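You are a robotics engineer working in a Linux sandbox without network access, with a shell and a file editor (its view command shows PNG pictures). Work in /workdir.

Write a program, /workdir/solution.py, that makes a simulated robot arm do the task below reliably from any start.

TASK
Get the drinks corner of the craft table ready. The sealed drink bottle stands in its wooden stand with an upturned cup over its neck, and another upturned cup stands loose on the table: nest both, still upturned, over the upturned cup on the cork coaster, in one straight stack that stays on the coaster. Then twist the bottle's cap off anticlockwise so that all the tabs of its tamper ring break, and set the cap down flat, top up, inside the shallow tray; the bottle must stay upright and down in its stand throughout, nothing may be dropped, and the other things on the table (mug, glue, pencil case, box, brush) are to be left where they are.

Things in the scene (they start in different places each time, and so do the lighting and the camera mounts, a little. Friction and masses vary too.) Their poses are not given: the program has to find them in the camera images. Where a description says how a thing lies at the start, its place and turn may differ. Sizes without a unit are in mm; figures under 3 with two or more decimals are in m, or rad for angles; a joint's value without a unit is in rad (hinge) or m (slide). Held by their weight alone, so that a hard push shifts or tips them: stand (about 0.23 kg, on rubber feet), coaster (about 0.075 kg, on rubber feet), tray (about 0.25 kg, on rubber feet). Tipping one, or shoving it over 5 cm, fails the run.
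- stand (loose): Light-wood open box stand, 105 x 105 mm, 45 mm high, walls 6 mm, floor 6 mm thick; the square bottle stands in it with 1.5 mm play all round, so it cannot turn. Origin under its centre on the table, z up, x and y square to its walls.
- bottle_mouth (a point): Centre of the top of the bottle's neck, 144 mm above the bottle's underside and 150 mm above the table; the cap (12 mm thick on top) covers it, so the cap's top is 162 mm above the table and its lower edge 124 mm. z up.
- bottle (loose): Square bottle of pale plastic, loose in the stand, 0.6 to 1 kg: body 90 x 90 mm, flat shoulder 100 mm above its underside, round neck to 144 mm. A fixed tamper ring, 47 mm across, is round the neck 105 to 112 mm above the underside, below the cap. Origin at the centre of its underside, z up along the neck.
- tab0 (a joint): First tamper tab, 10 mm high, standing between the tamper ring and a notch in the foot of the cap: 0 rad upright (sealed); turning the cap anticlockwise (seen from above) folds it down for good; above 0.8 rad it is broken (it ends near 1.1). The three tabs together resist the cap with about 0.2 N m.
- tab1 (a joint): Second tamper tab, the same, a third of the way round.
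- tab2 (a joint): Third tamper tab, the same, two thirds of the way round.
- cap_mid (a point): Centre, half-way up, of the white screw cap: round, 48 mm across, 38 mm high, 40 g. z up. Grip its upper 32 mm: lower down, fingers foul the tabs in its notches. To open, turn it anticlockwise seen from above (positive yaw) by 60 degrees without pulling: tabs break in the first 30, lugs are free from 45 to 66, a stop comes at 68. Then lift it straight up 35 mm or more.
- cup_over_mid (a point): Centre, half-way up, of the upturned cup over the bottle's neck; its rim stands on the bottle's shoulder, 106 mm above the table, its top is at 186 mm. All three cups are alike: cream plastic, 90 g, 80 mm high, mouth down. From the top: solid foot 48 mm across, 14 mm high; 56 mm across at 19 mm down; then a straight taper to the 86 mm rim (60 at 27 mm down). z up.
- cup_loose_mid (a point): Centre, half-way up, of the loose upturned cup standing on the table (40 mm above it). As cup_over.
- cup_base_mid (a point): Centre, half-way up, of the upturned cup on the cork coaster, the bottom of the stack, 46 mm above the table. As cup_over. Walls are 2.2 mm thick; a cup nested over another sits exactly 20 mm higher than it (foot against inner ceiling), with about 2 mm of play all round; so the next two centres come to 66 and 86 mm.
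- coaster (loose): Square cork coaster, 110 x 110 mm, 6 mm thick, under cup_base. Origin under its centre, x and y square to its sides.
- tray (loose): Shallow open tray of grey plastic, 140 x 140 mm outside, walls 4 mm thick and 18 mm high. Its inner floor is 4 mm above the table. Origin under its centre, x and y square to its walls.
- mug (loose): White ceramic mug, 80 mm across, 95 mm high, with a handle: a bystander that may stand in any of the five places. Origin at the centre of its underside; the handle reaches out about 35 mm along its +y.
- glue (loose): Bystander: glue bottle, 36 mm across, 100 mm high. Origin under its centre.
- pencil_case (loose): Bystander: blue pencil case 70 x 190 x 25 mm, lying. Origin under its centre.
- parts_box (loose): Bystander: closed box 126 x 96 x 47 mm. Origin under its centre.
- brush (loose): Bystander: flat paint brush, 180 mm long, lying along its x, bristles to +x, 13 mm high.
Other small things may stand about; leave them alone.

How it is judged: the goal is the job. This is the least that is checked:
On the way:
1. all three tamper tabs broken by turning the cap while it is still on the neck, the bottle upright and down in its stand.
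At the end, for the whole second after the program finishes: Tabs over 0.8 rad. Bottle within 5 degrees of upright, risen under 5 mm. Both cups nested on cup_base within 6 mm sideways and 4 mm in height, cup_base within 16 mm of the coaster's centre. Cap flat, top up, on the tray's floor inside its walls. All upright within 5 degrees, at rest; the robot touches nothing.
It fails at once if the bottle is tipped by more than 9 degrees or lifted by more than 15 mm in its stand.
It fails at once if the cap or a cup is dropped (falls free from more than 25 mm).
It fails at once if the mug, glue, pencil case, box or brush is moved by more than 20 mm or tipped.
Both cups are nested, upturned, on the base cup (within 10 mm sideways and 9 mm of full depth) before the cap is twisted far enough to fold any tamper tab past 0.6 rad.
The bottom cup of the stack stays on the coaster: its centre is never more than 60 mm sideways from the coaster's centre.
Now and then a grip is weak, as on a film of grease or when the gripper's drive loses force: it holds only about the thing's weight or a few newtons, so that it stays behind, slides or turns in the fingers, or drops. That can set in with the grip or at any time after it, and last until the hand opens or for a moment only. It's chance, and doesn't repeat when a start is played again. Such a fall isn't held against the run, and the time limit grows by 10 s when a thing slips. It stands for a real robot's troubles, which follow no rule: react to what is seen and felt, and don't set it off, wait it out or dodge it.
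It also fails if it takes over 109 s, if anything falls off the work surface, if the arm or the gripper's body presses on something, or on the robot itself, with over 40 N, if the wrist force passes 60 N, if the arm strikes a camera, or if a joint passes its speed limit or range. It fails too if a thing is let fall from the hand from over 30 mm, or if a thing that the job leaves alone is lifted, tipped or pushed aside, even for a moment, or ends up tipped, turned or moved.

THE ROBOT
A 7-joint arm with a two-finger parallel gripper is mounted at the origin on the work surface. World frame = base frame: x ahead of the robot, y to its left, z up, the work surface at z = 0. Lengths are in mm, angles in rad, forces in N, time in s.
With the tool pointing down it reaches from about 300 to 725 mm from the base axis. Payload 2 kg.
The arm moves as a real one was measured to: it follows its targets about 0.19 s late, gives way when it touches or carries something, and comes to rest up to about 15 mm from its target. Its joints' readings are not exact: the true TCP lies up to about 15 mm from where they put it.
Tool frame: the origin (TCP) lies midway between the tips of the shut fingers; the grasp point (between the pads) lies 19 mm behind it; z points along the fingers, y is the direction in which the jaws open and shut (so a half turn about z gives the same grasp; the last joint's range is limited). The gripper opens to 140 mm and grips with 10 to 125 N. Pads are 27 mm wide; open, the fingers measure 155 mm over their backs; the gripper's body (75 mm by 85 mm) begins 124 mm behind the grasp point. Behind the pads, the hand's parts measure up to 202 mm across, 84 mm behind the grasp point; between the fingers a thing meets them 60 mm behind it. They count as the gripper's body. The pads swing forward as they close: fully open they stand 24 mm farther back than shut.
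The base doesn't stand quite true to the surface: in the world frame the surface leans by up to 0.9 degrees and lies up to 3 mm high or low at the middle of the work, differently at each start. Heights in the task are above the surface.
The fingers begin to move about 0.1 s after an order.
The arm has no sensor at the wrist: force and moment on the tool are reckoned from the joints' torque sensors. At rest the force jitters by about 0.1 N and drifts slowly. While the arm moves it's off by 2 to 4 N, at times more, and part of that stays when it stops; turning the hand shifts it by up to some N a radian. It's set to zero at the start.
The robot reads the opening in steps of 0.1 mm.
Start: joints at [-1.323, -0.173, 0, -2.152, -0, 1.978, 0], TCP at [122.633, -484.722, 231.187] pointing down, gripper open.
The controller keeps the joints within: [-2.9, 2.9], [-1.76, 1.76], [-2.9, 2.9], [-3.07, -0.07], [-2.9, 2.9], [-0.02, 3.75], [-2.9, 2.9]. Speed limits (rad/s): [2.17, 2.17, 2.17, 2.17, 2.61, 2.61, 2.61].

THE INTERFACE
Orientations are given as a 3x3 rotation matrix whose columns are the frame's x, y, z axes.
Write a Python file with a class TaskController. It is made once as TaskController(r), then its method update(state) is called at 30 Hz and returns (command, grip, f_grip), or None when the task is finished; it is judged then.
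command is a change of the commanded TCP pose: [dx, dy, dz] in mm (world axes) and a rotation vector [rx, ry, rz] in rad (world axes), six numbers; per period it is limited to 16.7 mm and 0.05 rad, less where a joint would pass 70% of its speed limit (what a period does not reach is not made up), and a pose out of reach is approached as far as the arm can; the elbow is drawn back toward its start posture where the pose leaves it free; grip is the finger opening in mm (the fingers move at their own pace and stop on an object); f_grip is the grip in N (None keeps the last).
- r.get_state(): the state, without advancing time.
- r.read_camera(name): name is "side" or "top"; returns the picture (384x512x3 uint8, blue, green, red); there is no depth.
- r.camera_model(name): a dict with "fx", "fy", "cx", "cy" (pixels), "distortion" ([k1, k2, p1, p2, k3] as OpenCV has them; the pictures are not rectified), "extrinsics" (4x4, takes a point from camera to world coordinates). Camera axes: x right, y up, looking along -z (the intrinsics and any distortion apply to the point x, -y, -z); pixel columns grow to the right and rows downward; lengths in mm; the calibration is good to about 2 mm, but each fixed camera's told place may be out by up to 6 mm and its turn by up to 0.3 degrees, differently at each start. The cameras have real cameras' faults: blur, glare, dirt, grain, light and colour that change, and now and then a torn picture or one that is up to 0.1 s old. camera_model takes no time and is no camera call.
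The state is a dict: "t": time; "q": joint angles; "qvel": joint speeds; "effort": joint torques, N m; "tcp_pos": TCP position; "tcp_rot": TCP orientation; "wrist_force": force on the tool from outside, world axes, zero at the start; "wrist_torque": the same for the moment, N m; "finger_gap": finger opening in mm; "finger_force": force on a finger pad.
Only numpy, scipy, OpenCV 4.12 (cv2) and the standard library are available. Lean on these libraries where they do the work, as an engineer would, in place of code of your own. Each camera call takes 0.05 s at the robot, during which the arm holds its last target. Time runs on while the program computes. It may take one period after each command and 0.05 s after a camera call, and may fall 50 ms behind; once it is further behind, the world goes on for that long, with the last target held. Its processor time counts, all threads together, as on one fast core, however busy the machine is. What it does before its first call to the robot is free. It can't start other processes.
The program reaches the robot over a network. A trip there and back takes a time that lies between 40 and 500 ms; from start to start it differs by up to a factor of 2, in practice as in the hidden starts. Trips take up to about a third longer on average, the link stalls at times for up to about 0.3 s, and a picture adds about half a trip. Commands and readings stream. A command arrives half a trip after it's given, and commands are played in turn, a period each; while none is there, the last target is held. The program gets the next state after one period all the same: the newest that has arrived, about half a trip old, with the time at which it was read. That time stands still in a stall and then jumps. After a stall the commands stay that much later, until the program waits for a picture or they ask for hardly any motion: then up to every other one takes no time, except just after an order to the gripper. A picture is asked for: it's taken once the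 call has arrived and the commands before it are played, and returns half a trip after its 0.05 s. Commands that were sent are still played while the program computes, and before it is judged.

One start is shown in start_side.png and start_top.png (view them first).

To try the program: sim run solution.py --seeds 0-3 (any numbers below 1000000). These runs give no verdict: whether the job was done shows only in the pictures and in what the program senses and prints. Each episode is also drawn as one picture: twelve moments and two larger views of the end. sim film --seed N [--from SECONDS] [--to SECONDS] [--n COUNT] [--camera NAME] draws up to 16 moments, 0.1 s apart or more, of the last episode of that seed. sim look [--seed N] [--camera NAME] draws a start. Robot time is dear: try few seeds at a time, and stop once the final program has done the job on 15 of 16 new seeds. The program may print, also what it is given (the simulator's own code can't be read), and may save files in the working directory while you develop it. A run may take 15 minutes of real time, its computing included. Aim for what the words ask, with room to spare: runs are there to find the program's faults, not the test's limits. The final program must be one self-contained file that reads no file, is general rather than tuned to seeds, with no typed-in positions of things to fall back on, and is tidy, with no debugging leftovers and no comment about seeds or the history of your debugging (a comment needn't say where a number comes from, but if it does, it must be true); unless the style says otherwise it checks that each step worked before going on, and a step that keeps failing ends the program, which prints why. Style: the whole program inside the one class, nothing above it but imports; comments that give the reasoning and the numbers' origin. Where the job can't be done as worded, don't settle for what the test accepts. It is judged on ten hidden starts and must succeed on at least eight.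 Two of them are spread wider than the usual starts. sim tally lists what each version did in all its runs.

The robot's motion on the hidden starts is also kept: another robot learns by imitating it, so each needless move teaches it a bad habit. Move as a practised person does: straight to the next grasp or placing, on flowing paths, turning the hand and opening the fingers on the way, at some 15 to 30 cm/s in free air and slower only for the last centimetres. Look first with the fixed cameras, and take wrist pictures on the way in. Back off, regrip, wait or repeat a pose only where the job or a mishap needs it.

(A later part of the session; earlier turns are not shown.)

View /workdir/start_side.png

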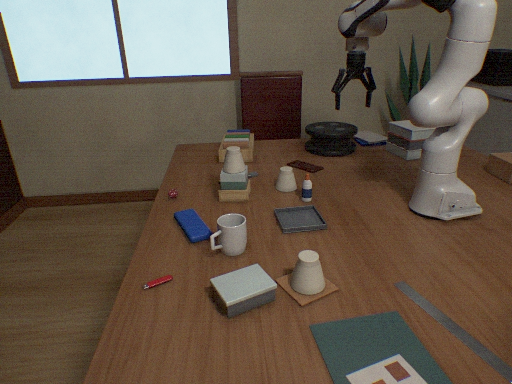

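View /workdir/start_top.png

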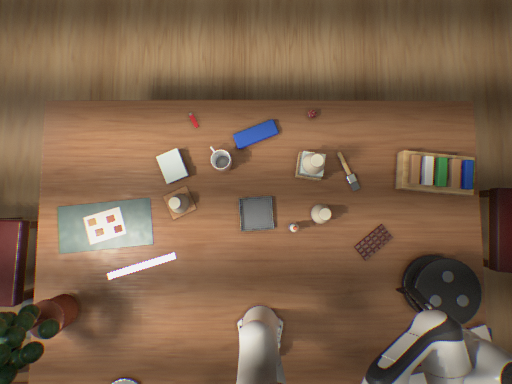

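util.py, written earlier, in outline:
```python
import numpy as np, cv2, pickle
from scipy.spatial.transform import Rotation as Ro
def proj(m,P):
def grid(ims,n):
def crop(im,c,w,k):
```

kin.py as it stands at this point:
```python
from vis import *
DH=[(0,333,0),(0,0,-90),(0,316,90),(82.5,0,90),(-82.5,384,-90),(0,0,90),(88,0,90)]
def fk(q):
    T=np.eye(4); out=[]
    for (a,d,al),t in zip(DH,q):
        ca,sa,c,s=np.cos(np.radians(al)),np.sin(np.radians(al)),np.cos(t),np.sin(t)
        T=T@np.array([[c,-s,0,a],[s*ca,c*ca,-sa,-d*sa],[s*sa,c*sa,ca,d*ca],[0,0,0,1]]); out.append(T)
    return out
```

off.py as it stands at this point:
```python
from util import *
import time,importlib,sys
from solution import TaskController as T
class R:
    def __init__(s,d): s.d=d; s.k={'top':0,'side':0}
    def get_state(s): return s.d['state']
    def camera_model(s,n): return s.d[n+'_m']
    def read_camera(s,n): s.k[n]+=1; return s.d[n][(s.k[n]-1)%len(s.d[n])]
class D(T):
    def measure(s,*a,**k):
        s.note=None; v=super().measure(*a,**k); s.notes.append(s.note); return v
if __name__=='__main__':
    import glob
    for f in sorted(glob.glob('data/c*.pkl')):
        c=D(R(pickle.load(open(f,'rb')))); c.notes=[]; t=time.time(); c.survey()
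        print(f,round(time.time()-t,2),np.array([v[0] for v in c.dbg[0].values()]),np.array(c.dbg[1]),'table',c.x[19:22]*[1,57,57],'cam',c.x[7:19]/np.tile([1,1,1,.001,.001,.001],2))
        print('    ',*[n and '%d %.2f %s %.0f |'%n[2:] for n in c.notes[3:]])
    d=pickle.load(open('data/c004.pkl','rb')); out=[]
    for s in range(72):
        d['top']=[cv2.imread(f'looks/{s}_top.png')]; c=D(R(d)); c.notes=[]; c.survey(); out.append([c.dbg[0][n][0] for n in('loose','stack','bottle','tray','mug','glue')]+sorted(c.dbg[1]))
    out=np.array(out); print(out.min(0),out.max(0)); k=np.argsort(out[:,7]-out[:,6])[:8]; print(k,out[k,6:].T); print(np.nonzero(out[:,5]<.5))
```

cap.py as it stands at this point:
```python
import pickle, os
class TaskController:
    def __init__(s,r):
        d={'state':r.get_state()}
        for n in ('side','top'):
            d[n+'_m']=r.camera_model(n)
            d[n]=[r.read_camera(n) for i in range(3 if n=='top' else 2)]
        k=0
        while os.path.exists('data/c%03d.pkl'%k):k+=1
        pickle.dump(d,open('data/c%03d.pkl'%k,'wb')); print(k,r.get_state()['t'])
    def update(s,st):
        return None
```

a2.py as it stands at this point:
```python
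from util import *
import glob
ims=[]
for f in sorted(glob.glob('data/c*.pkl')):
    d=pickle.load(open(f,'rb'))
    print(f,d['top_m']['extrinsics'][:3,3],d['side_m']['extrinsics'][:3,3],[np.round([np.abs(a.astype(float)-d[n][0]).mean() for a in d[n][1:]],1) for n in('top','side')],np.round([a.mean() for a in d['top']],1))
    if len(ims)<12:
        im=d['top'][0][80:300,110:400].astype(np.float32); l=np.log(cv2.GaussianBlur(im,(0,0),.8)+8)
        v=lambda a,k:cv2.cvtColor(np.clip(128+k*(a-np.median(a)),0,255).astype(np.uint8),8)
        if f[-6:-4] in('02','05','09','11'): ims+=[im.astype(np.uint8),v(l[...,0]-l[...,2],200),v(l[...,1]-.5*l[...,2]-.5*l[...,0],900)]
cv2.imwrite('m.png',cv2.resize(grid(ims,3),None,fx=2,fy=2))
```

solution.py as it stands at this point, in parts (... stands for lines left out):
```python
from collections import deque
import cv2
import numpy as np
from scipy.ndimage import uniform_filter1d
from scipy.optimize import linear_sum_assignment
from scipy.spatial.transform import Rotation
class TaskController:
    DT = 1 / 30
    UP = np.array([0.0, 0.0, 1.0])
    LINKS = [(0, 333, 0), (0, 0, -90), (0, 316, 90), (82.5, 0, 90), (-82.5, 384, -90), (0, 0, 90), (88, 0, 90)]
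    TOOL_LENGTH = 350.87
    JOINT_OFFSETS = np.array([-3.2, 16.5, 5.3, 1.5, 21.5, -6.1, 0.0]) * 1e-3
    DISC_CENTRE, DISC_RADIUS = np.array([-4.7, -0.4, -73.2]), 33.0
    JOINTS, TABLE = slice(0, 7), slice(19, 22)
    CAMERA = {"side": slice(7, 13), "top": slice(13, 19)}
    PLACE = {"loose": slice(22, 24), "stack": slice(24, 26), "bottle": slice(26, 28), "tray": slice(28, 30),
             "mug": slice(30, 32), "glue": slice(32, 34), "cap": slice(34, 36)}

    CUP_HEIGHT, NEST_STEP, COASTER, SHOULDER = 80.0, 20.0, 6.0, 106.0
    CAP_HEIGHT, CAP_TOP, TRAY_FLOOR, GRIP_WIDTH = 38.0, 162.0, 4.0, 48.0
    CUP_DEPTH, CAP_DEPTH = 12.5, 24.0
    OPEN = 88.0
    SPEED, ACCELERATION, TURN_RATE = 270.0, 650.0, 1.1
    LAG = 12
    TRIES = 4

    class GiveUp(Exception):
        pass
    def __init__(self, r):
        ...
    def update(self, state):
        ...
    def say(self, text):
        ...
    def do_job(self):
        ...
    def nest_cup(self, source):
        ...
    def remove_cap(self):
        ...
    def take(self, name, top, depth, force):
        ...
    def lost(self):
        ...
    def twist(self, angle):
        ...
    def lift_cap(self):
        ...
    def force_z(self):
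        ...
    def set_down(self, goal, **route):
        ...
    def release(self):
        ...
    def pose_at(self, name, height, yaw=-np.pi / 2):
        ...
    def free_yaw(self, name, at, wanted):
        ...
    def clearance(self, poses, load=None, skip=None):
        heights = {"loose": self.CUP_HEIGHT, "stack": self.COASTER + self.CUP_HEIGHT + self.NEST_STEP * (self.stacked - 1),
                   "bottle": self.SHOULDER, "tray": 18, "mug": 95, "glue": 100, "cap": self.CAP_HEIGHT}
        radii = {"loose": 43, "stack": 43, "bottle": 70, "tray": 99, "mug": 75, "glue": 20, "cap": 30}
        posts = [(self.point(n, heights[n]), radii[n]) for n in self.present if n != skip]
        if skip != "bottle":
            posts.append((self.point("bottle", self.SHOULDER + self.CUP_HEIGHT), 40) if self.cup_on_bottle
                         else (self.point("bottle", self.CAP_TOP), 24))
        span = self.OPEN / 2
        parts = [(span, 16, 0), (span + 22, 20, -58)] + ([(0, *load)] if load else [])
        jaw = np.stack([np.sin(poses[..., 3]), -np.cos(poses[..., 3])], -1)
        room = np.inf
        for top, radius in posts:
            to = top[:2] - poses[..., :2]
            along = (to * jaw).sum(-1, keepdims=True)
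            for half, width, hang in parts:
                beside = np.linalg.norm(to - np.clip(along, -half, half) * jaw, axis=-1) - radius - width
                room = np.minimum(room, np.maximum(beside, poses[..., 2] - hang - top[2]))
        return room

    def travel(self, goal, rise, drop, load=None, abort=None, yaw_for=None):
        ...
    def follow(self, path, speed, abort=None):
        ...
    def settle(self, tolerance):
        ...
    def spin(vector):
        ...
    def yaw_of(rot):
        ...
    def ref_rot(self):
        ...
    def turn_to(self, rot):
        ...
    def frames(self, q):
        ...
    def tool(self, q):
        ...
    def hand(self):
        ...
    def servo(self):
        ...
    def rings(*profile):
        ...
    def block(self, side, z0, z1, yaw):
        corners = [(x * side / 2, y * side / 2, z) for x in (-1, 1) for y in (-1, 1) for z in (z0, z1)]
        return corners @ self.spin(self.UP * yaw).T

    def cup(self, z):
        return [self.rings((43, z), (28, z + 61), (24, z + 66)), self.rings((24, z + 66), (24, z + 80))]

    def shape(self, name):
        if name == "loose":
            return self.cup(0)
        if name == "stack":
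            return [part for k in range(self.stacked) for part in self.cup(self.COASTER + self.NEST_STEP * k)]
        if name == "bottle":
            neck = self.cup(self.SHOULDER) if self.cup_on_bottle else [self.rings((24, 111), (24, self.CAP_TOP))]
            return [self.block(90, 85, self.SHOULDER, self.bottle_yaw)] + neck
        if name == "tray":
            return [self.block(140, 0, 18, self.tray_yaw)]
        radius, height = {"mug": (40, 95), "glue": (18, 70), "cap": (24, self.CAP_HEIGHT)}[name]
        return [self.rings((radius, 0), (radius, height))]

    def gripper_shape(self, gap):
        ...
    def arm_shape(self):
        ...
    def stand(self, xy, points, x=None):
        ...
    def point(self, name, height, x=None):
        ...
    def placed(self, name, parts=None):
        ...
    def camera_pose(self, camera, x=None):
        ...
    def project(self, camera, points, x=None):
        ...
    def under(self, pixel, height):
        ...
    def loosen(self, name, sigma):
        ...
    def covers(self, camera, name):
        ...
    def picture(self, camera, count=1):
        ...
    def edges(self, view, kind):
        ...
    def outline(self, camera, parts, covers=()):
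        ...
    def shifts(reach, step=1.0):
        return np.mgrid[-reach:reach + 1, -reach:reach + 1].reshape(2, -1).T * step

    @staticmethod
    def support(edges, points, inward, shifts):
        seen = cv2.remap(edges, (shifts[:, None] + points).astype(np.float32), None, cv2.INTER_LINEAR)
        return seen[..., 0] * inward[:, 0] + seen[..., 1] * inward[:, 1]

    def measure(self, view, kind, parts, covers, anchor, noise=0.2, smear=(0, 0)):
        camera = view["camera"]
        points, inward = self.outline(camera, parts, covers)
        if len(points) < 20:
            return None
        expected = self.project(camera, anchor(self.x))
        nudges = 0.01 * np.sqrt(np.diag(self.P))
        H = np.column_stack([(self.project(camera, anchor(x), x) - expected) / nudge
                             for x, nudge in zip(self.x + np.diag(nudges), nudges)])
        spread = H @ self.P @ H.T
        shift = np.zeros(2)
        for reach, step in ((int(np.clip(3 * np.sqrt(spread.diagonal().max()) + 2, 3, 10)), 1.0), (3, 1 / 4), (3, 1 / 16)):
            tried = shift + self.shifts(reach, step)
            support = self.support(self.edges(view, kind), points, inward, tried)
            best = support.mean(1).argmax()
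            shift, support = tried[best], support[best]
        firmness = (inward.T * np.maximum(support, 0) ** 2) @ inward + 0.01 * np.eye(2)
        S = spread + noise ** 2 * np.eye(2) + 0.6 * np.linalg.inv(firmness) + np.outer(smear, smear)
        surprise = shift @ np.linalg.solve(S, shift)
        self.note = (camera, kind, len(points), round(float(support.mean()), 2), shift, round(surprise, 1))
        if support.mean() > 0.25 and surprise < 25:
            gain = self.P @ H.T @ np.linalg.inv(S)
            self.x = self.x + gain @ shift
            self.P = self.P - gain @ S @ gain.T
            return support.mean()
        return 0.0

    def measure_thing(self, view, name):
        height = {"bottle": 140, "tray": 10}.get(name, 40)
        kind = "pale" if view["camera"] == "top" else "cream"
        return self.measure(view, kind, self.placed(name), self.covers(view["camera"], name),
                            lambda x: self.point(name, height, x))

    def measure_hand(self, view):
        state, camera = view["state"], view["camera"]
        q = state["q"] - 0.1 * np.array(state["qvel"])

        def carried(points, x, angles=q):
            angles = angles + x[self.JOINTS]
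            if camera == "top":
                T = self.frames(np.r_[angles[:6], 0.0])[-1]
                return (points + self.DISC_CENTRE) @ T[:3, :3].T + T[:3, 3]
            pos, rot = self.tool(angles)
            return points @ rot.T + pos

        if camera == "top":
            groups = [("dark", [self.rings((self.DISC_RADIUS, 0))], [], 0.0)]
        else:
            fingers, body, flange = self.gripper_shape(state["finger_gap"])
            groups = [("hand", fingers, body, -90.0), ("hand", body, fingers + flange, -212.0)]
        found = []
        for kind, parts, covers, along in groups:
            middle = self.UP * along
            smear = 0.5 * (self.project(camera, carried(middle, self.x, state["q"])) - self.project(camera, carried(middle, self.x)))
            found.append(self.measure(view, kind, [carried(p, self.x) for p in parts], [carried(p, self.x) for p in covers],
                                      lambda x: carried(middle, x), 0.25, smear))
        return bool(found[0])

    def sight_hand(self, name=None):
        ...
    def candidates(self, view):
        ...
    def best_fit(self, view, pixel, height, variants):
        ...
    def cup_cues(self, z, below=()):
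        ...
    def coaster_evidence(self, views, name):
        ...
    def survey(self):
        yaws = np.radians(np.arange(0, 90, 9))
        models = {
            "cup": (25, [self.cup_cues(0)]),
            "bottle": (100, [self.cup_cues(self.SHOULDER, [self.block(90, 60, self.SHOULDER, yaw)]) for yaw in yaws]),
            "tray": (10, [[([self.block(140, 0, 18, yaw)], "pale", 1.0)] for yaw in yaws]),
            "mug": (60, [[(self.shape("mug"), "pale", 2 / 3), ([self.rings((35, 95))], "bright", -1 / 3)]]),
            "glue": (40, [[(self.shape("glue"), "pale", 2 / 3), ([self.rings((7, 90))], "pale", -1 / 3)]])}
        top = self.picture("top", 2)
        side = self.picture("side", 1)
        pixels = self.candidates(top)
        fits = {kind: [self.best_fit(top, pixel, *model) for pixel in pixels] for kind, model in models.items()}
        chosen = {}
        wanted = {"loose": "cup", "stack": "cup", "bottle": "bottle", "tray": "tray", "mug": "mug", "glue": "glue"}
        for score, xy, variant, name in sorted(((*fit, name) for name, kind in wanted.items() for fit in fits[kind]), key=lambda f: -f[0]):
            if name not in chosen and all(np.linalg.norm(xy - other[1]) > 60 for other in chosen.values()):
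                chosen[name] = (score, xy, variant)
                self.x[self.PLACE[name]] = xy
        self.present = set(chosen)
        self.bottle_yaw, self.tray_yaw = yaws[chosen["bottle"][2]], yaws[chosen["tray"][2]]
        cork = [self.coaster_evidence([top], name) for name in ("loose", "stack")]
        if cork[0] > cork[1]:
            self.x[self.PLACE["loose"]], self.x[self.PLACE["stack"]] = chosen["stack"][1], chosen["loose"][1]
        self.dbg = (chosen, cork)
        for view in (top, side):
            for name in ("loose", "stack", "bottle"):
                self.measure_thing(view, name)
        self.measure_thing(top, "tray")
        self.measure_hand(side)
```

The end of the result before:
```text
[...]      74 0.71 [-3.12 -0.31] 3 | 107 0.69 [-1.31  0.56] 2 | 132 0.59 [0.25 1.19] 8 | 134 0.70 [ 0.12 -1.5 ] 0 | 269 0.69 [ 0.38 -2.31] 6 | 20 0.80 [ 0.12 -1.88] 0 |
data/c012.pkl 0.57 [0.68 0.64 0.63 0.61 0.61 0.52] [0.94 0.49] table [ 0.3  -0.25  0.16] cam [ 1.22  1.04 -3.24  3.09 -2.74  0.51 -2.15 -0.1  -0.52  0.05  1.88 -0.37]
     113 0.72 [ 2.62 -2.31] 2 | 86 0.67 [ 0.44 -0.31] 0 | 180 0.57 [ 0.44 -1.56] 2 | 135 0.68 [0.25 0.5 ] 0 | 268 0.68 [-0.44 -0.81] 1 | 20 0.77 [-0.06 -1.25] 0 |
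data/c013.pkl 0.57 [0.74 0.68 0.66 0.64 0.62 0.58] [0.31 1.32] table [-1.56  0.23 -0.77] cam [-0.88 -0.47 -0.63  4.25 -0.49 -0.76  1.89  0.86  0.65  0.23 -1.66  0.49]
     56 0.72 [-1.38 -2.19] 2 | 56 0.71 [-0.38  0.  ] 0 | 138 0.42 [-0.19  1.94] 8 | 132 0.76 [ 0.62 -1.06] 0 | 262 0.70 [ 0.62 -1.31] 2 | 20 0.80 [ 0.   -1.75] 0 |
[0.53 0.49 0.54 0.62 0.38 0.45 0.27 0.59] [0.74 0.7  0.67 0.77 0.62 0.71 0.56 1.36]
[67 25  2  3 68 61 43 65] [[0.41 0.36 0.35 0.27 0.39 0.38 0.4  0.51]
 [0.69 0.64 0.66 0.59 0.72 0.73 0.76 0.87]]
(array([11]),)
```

```bash
cd /workdir; cat > off2.py <<'E'
from off import *
class V(T):
    def measure(s,view,kind,parts,covers,*a,**k):
        P,N=s.outline(view['camera'],parts,covers); s.note=None; v=super().measure(view,kind,parts,covers,*a,**k)
        if s.note:
            P=P+s.note[4]; w=max(np.ptp(P,axis=0).max()+12,30); o,f=crop(view['image'].astype(np.uint8),(P.max(0)+P.min(0))/2,w,235/w)
            for q in f(P): cv2.circle(o,tuple(np.round(q).astype(int)),0,(0,255,0) if v else (0,0,255),-1)
            cv2.putText(o,'%.2f %s %.0f'%s.note[3:],(2,12),0,.42,(0,255,255)); s.ims.append(o)
        else: s.ims.append(np.zeros((234,234,3),np.uint8))
        return v
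if __name__=='__main__':
    ims=[]
    for k in (1,2,5,6,10,11):
        c=V(R(pickle.load(open('data/c%03d.pkl'%k,'rb')))); c.ims=[]; c.survey(); ims+=c.ims[:8]
    cv2.imwrite('m.png',grid(ims,8))
E
python3 off2.py
```

View /workdir/m.png

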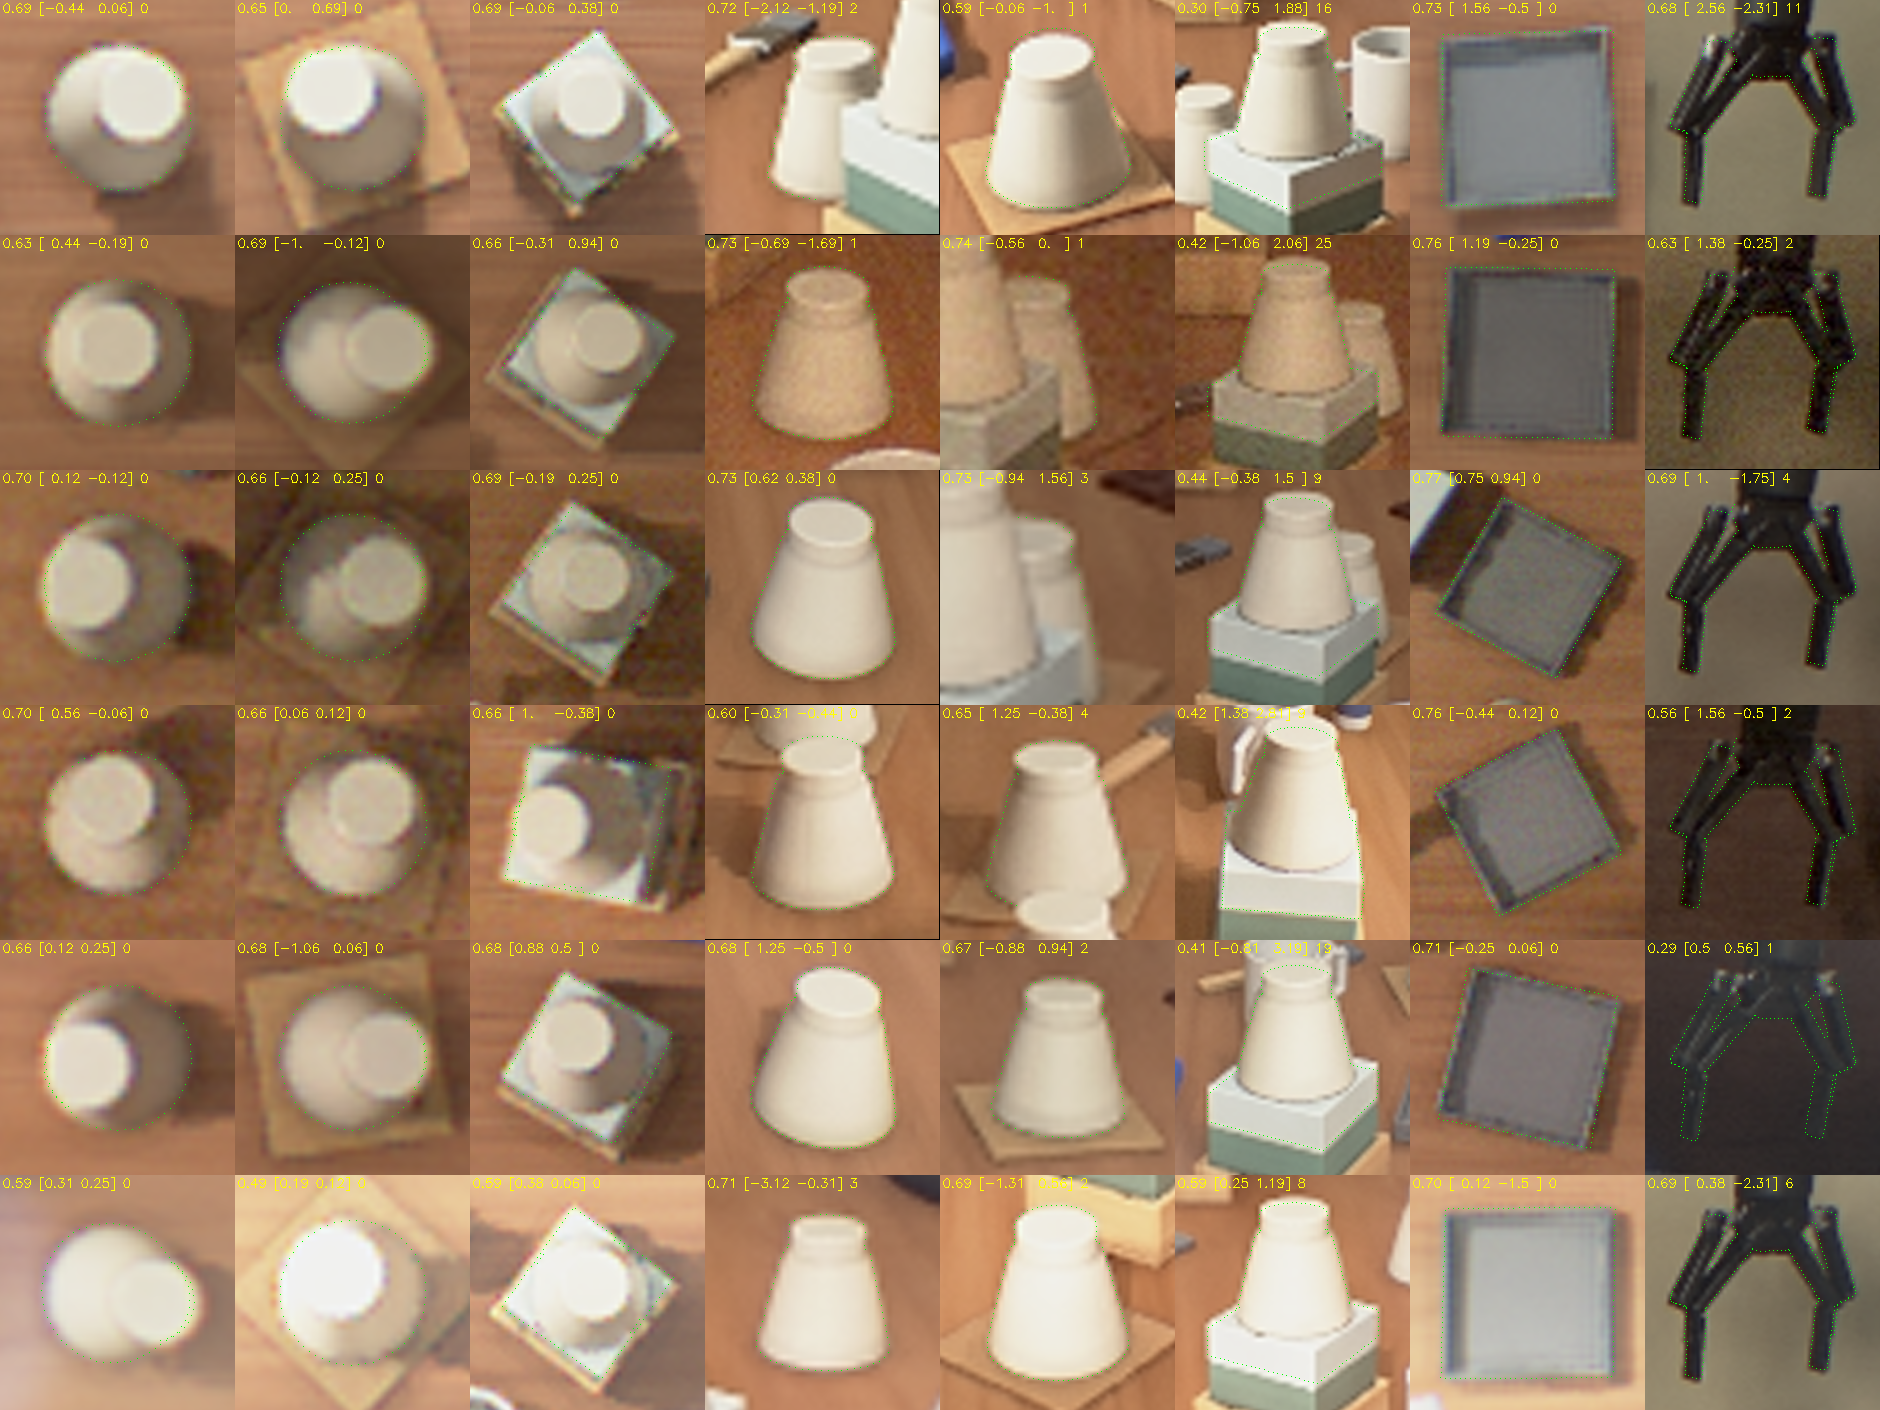

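```bash
cd /workdir; python3 - <<'E'
s=open('solution.py').read()
s=s.replace('''    def measure(self, view, kind, parts, covers, anchor, noise=0.2, smear=(0, 0)):
        camera = view["camera"]
        points, inward = self.outline(camera, parts, covers)
        if len(points) < 20:
''','''    def measure(self, view, cues, covers, anchor, noise=0.25, smear=(0, 0)):
        camera = view["camera"]
        lines = [(self.edges(view, kind), *self.outline(camera, parts, covers)) for parts, kind in cues]
        inward = np.vstack([line[2] for line in lines])
        if len(inward) < 20:
''')
s=s.replace('''support = self.support(self.edges(view, kind), points, inward, tried)''','''support = np.hstack([self.support(*line, tried) for line in lines if len(line[1])])''')
s=s.replace("(camera, kind, len(points), round","(camera, cues[0][1], len(inward), round")
a=s.index('        height = {"bottle": 140'); b=s.index("    def measure_hand")
s=s[:a]+'''        parts = self.shape(name)
        if view["camera"] == "side":
            cues = [(parts, "cream")]
        else:
            cues = [(parts, "pale"), ([self.rings((24, self.height(name)))], "bright")][:1 if name == "tray" else 2]
            if name == "bottle":
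                parts[0] = self.block(90, 45, self.SHOULDER, self.bottle_yaw)
        return self.measure(view, [(self.placed(name, p), kind) for p, kind in cues], self.covers(view["camera"], name),
                            lambda x: self.point(name, self.height(name) - 40, x))

'''+s[b:]
s=s.replace("self.measure(view, kind, [carried(p, self.x) for p in parts], [","self.measure(view, [([carried(p, self.x) for p in parts], kind)], [")
s=s.replace("self.block(90, 85, self.SHOULDER","self.block(90, self.LABEL_TOP, self.SHOULDER").replace("    OPEN = 88.0","    LABEL_TOP = 77.0\n    OPEN = 88.0")
s=s.replace('''    def shape(self, name):''','''    def height(self, name):
        return {"loose": self.CUP_HEIGHT, "stack": self.COASTER + self.CUP_HEIGHT + self.NEST_STEP * (self.stacked - 1),
                "bottle": self.SHOULDER + self.CUP_HEIGHT if self.cup_on_bottle else self.CAP_TOP,
                "tray": 18.0, "mug": 95.0, "glue": 100.0, "cap": self.CAP_HEIGHT}[name]

    def shape(self, name):''')
a=s.index('        heights = {"loose"'); b=s.index("        span = self.OPEN")
s=s[:a]+'''        radii = {"loose": 43, "stack": 43, "bottle": 40, "tray": 99, "mug": 75, "glue": 20, "cap": 30}
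        posts = [(self.point(n, self.height(n)), radii[n]) for n in self.present if n != skip]
        if skip != "bottle":
            posts.append((self.point("bottle", self.SHOULDER), 70))
'''+s[b:]
s=s.replace('''        self.dbg =''','''        fine = self.bottle_yaw + np.radians(np.arange(-6, 7, 2))
        self.bottle_yaw = fine[self.best_fit(top, self.project("top", self.point("bottle", 100)), 100, [self.cup_cues(self.SHOULDER, [self.block(90, 45, self.SHOULDER, yaw)]) for yaw in fine])[2]]
        self.dbg =''').replace("self.block(90, 60, self.SH","self.block(90, 45, self.SH")
open('solution.py','w').write(s)
s=open('off2.py').read()
s=s.replace("view,kind,parts,covers,*a","view,cues,covers,*a").replace("P,N=s.outline(view['camera'],parts,covers)","P=np.vstack([s.outline(view['camera'],p,covers)[0] for p,k in cues])")
open('off2.py','w').write(s)
E
cat > off3.py <<'E'
from off import *
import glob
for z in (72,75,77,79,81):
    D.LABEL_TOP=z; o=[]
    for f in sorted(glob.glob('data/c*.pkl')):
        c=D(R(pickle.load(open(f,'rb')))); c.notes=[]; c.survey(); n=c.notes[5]; o.append([n[3],*n[4],n[5]])
    print(z,np.mean(o,0),np.std(o,0))
E
OMP_NUM_THREADS=1 python3 off3.py
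cat > devtail.py <<'E'

import pickle, os
Base=TaskController
class Rec:
    def __init__(s,r,d): s.r=r; s.d=d
    def get_state(s): return s.r.get_state()
    def camera_model(s,n): s.d[n+'_m']=s.r.camera_model(n); return s.d[n+'_m']
    def read_camera(s,n):
        im=s.r.read_camera(n); s.d['pics'].append((n,im,s.r.get_state())); return im
class TaskController(Base):
    def __init__(s,r):
        s.d={'log':[],'pics':[],'meas':[],'says':[]}; s.d['state']=r.get_state(); Base.__init__(s,Rec(r,s.d))
    def say(s,t): s.d['says'].append((s.state['t'],t)); Base.say(s,t)
    def measure(s,view,cues,covers,*a,**k):
        s.note=None; h0=s.hand()[0]; x0=s.x.copy(); v=Base.measure(s,view,cues,covers,*a,**k)
        s.d['meas'].append(dict(t=view['state']['t'],cam=view['camera'],v=v,x0=x0,x=s.x.copy(),note=s.note,dh=s.hand()[0]-h0,pic=len(s.d['pics']),kind=cues[0][1]))
        return v
    def update(s,st):
        out=Base.update(s,st)
        s.d['log'].append(dict(st,ref=s.ref.copy(),true=s.hand()[0],roterr=s.turn_to(s.hand()[1]),trim=s.trim.copy(),sent=s.sent_pos.copy(),opening=s.opening))
        if out is None:
            s.d['x']=s.x; s.d['P']=s.P
            s.d['end']=[s.r.r.read_camera(n) for n in('side','top')]
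            k=int(abs(s.d['top_m']['extrinsics'][0,3]*1000))%100000; i=0
            while os.path.exists('runs/%05d_%d.pkl'%(k,i)): i+=1
            pickle.dump(s.d,open('runs/%05d_%d.pkl'%(k,i),'wb')); print('log runs/%05d_%d.pkl'%(k,i))
        return out
E
cat > lg.py <<'E'
from util import *
import sys
d=pickle.load(open(sys.argv[1],'rb')); L=d['log']
if len(sys.argv)>2: L=[l for l in L if float(sys.argv[2])<l['t']<float(sys.argv[3])]
G=lambda k:np.array([l[k] for l in L]); t=G('t'); P=G('true'); ref=G('ref')
v=np.linalg.norm(np.gradient(P,axis=0),axis=1)*30
plot('p.png',t,[('z,refz',np.c_[P[:,2],ref[:,2]]),('speed',np.clip(v,0,400)),('true-ref',np.clip(P-ref[:,:3],-8,8)),('roterr',np.clip(np.degrees(G('roterr')),-3,3)),('trim',G('trim')[:,:3]),('F',G('wrist_force')),('T',G('wrist_torque')),('gap',np.c_[G('finger_gap'),G('opening'),G('finger_force')])],H=165)
for m in d['meas']: print('%.1f'%m['t'],m['note'],'dh',m['dh'])
E
mkdir -p runs; cat solution.py devtail.py > dev.py
```

```text
72 [ 0.54 -0.08 -0.84  2.58] [0.09 0.69 1.07 3.48]
75 [ 0.55 -0.12 -0.25  1.83] [0.09 0.68 0.96 2.41]
77 [ 0.55 -0.06  0.17  1.53] [0.09 0.46 0.92 1.01]
79 [ 0.54 -0.08  0.54  2.48] [0.09 0.44 0.89 1.73]
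81 [ 0.53 -0.08  0.86  3.73] [0.08 0.46 0.86 2.68]
```

```bash
cd /workdir; sim run dev.py --seeds 1; python3 lg.py $(ls -t runs/*|head -1); cp $(ls -t pics/film*|head -1) f.png
```

View /workdir/p.png

View /workdir/f.png

```text
seed 1: ran (34.52 s, 0.58 s of it while the program computed)
  peaks (forces smoothed over 0.04 s; joint_speed as a share of its limit): {'wrist_N': 5.44, 'joint_speed': 0.43}
  printed:
      8.0 s  gap 45.1 force 41.0 off [ 2.24219685 -0.56767205 -1.14468389]
     14.0 s  miss -3.5583729565620956
     19.7 s  gap 45.1 force 40.5 off [-0.9952144   0.26395385  1.34296634]
     24.2 s  miss -2.1380821182451797
     30.0 s  gap 44.8 force 59.4 off [-1.34638972  0.43996619 -0.5032182 ]
    Stopped at 32.5 s: cap stuck
    log runs/54614_0.pkl
seed 1 drawn, picture: /workdir/pics/film_19_1.png
1 run
0.6 ('top', 'pale', 105, 0.67, array([-0.25, -0.25]), np.float64(0.0)) dh [0. 0. 0.]
0.6 ('top', 'pale', 111, 0.68, array([-0.06,  0.5 ]), np.float64(0.0)) dh [0. 0. 0.]
0.6 ('top', 'pale', 140, 0.62, array([-0.06, -0.12]), np.float64(0.0)) dh [0. 0. 0.]
0.9 ('side', 'cream', 52, 0.74, array([-1.81, -1.12]), np.float64(1.2)) dh [0. 0. 0.]
0.9 ('side', 'cream', 119, 0.59, array([-0.12, -1.19]), np.float64(1.0)) dh [0. 0. 0.]
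0.9 ('side', 'cream', 140, 0.38, array([-0.38,  0.56]), np.float64(1.5)) dh [0. 0. 0.]
0.6 ('top', 'pale', 136, 0.73, array([ 1.  , -0.44]), np.float64(0.0)) dh [0. 0. 0.]
0.9 ('side', 'hand', 267, 0.67, array([ 2.19, -1.31]), np.float64(5.5)) dh [-1.06 -0.75  0.95]
0.9 ('side', 'hand', 20, 0.77, array([ 0.  , -1.31]), np.float64(0.1)) dh [-0.    0.05 -0.06]
5.1 ('top', 'dark', 78, 0.62, array([-2.44, -1.12]), np.float64(4.8)) dh [0.48 0.93 0.43]
5.5 ('side', 'hand', 329, 0.68, array([0.44, 0.19]), np.float64(0.8)) dh [-0.55  0.69 -0.69]
5.5 ('side', 'hand', 22, 0.76, array([0.12, 1.06]), np.float64(0.1)) dh [0.03 0.07 0.01]
5.5 ('side', 'cream', 52, 0.71, array([-0.12, -0.06]), np.float64(0.1)) dh [-0.03 -0.01 -0.03]
11.7 ('top', 'dark', 85, 0.49, array([-0.69, -1.12]), np.float64(2.7)) dh [ 0.21 -0.8   0.19]
12.0 ('side', 'hand', 456, 0.78, array([ 0.  , -0.38]), np.float64(0.5)) dh [ 0.1  -0.11  0.38]
12.0 ('side', 'hand', 33, 0.77, array([0.12, 0.25]), np.float64(0.1)) dh [0.04 0.11 0.07]
16.8 ('top', 'dark', 93, 0.69, array([ 0.69, -0.06]), np.float64(2.4)) dh [-0.17 -0.18  0.01]
17.2 ('side', 'hand', 390, 0.69, array([0.31, 0.31]), np.float64(1.9)) dh [-0.35  0.14 -0.12]
17.2 ('side', 'hand', 28, 0.72, array([0.31, 2.06]), np.float64(0.7)) dh [0.04 0.13 0.07]
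17.2 ('side', 'cream', 139, 0.4, array([-0.56,  0.38]), np.float64(2.9)) dh [-0.04 -0.07  0.05]
22.4 ('top', 'dark', 87, 0.49, array([-0.25,  0.12]), np.float64(0.4)) dh [0.03 0.09 0.06]
22.6 ('side', 'hand', 460, 0.77, array([-0.19, -0.38]), np.float64(1.4)) dh [ 0.12 -0.16  0.24]
22.6 ('side', 'hand', 34, 0.78, array([0.19, 1.56]), np.float64(0.1)) dh [0.04 0.04 0.04]
27.0 ('top', 'dark', 89, 0.69, array([ 0.44, -1.  ]), np.float64(9.1)) dh [-0.07 -0.04 -0.24]
27.3 ('side', 'hand', 384, 0.71, array([0.25, 0.31]), np.float64(1.8)) dh [-0.24  0.07 -0.08]
27.3 ('side', 'hand', 27, 0.72, array([0.12, 1.94]), np.float64(0.2)) dh [0.01 0.02 0.01]
27.3 ('side', 'cream', 127, 0.43, array([0.06, 0.44]), np.float64(1.1)) dh [0.02 0.01 0.05]
```

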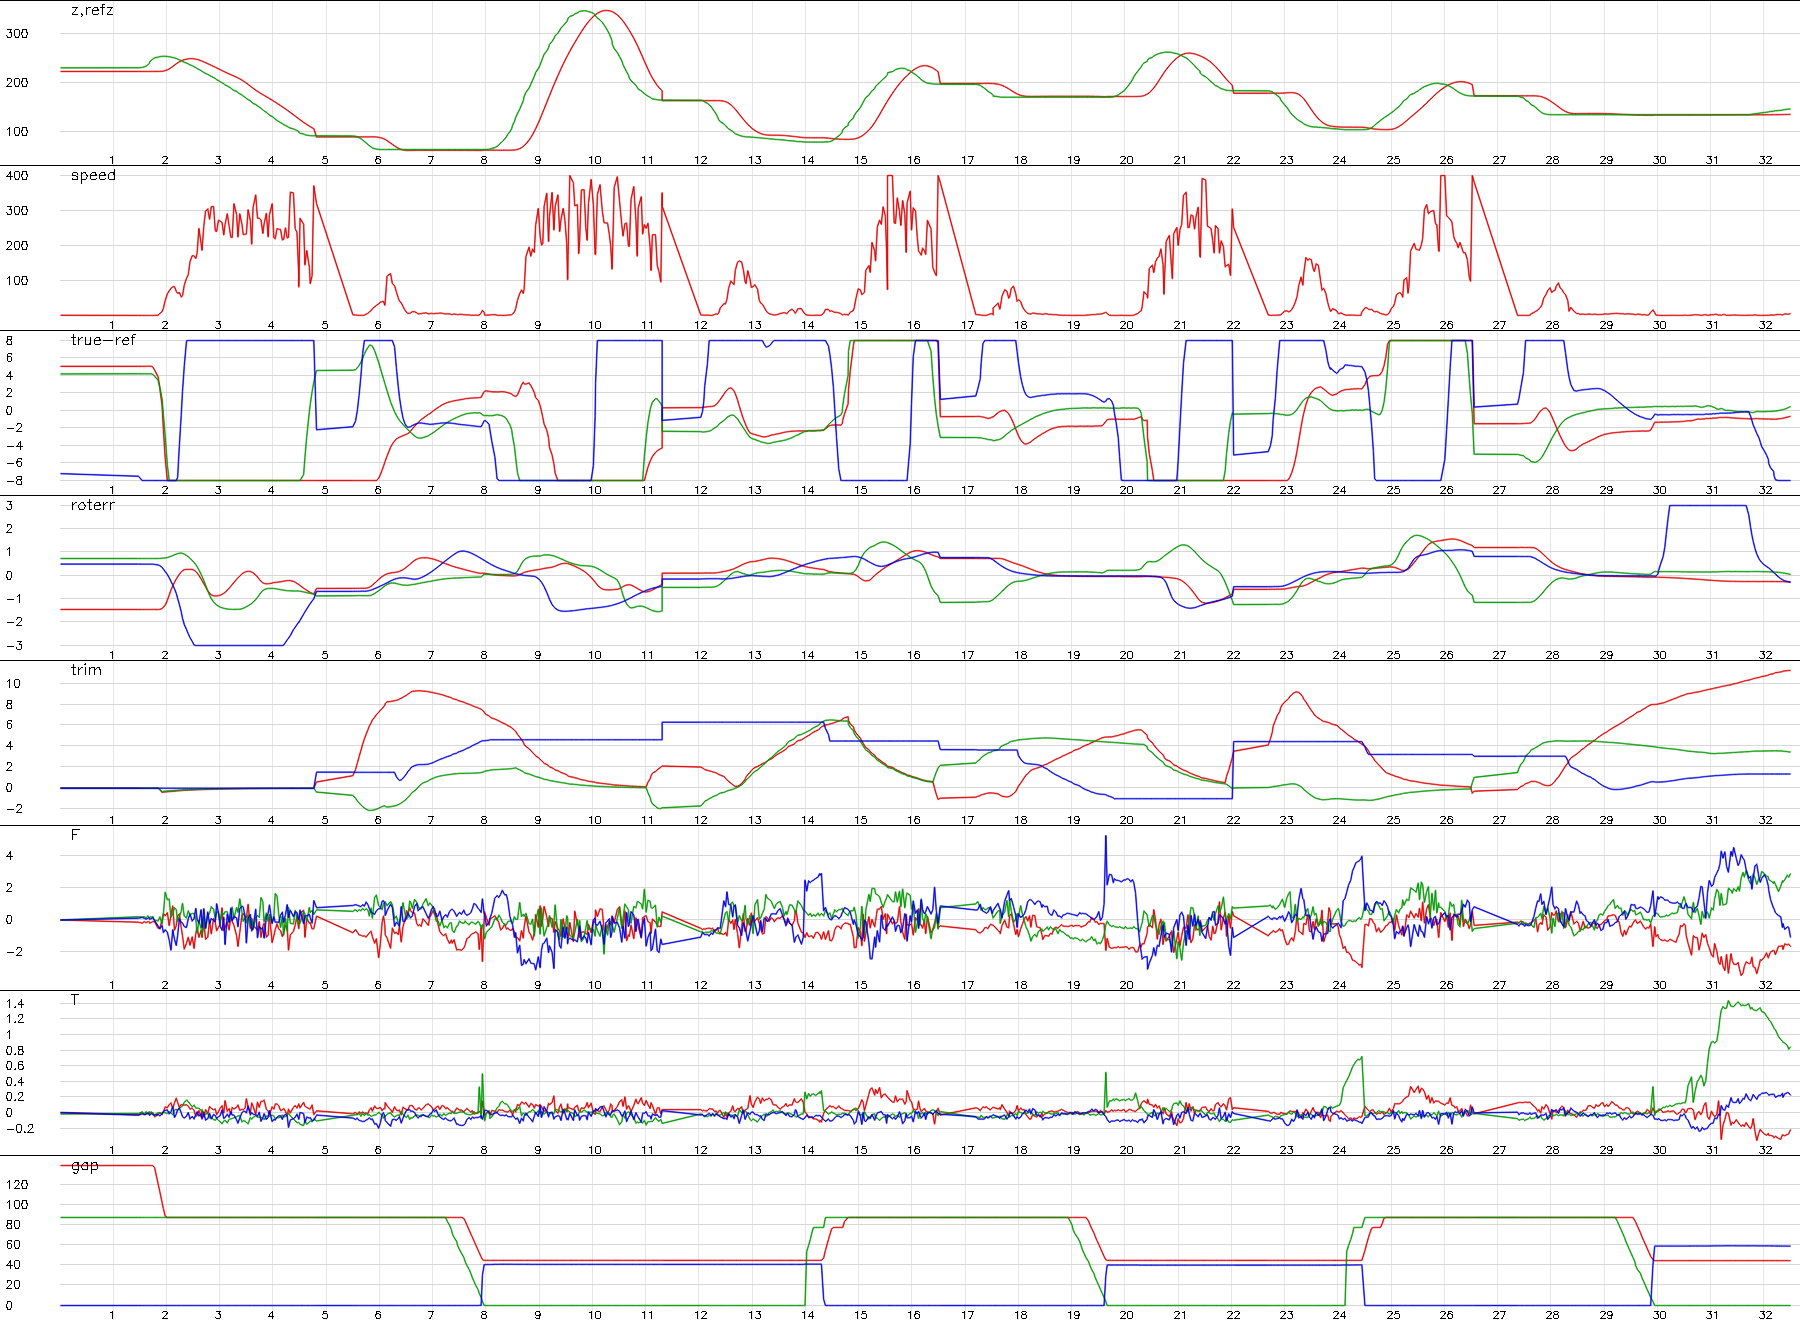

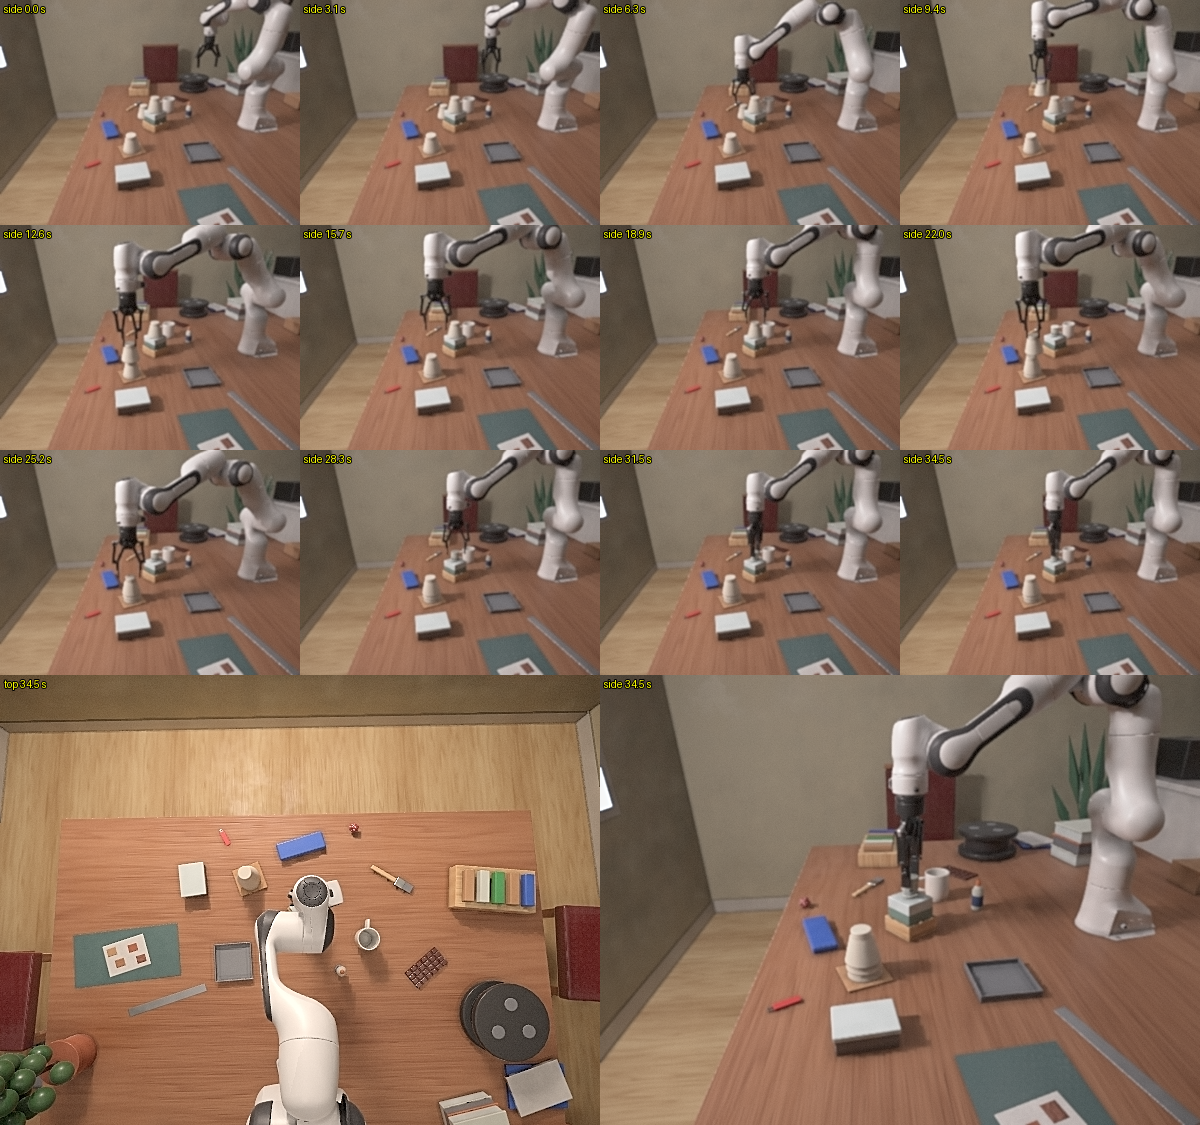

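```bash
cd /workdir; cat > idn.py <<'E'
from kin import *
import glob
def jac(q):
    F=fk(q); p=F[-1][:3,3]+350.87*F[-1][:3,2]
    return np.array([np.r_[np.cross(T[:3,2],p-T[:3,3]),T[:3,2]] for T in F]).T
if __name__=='__main__':
    d=pickle.load(open('data/e000.pkl','rb')); L=d['log']; out=[]
    for i in range(12,len(L)):
        st=L[i][0]; _,p,R,_=L[i-5]
        J=jac(st['q']); e=np.r_[p-st['tcp_pos'],Ro.from_matrix(R@st['tcp_rot'].T).as_rotvec()]
        k=[0,1,3,4,5,6]; dl=np.zeros(7); dl[k]=np.linalg.solve(J[:,k],e)
        out.append((st['t'],dl,st['qvel']))
    t=np.array([o[0] for o in out]); D=np.array([o[1] for o in out]); V=np.array([o[2] for o in out])
    plot('p.png',t,[('j%d err(red) .19*qvel(green) diff(blue) mrad'%(j+1),np.clip(np.c_[D[:,j],.19*V[:,j]]*1e3,-40,40)) for j in range(7)])
E
python3 idn.py
```

View /workdir/p.png

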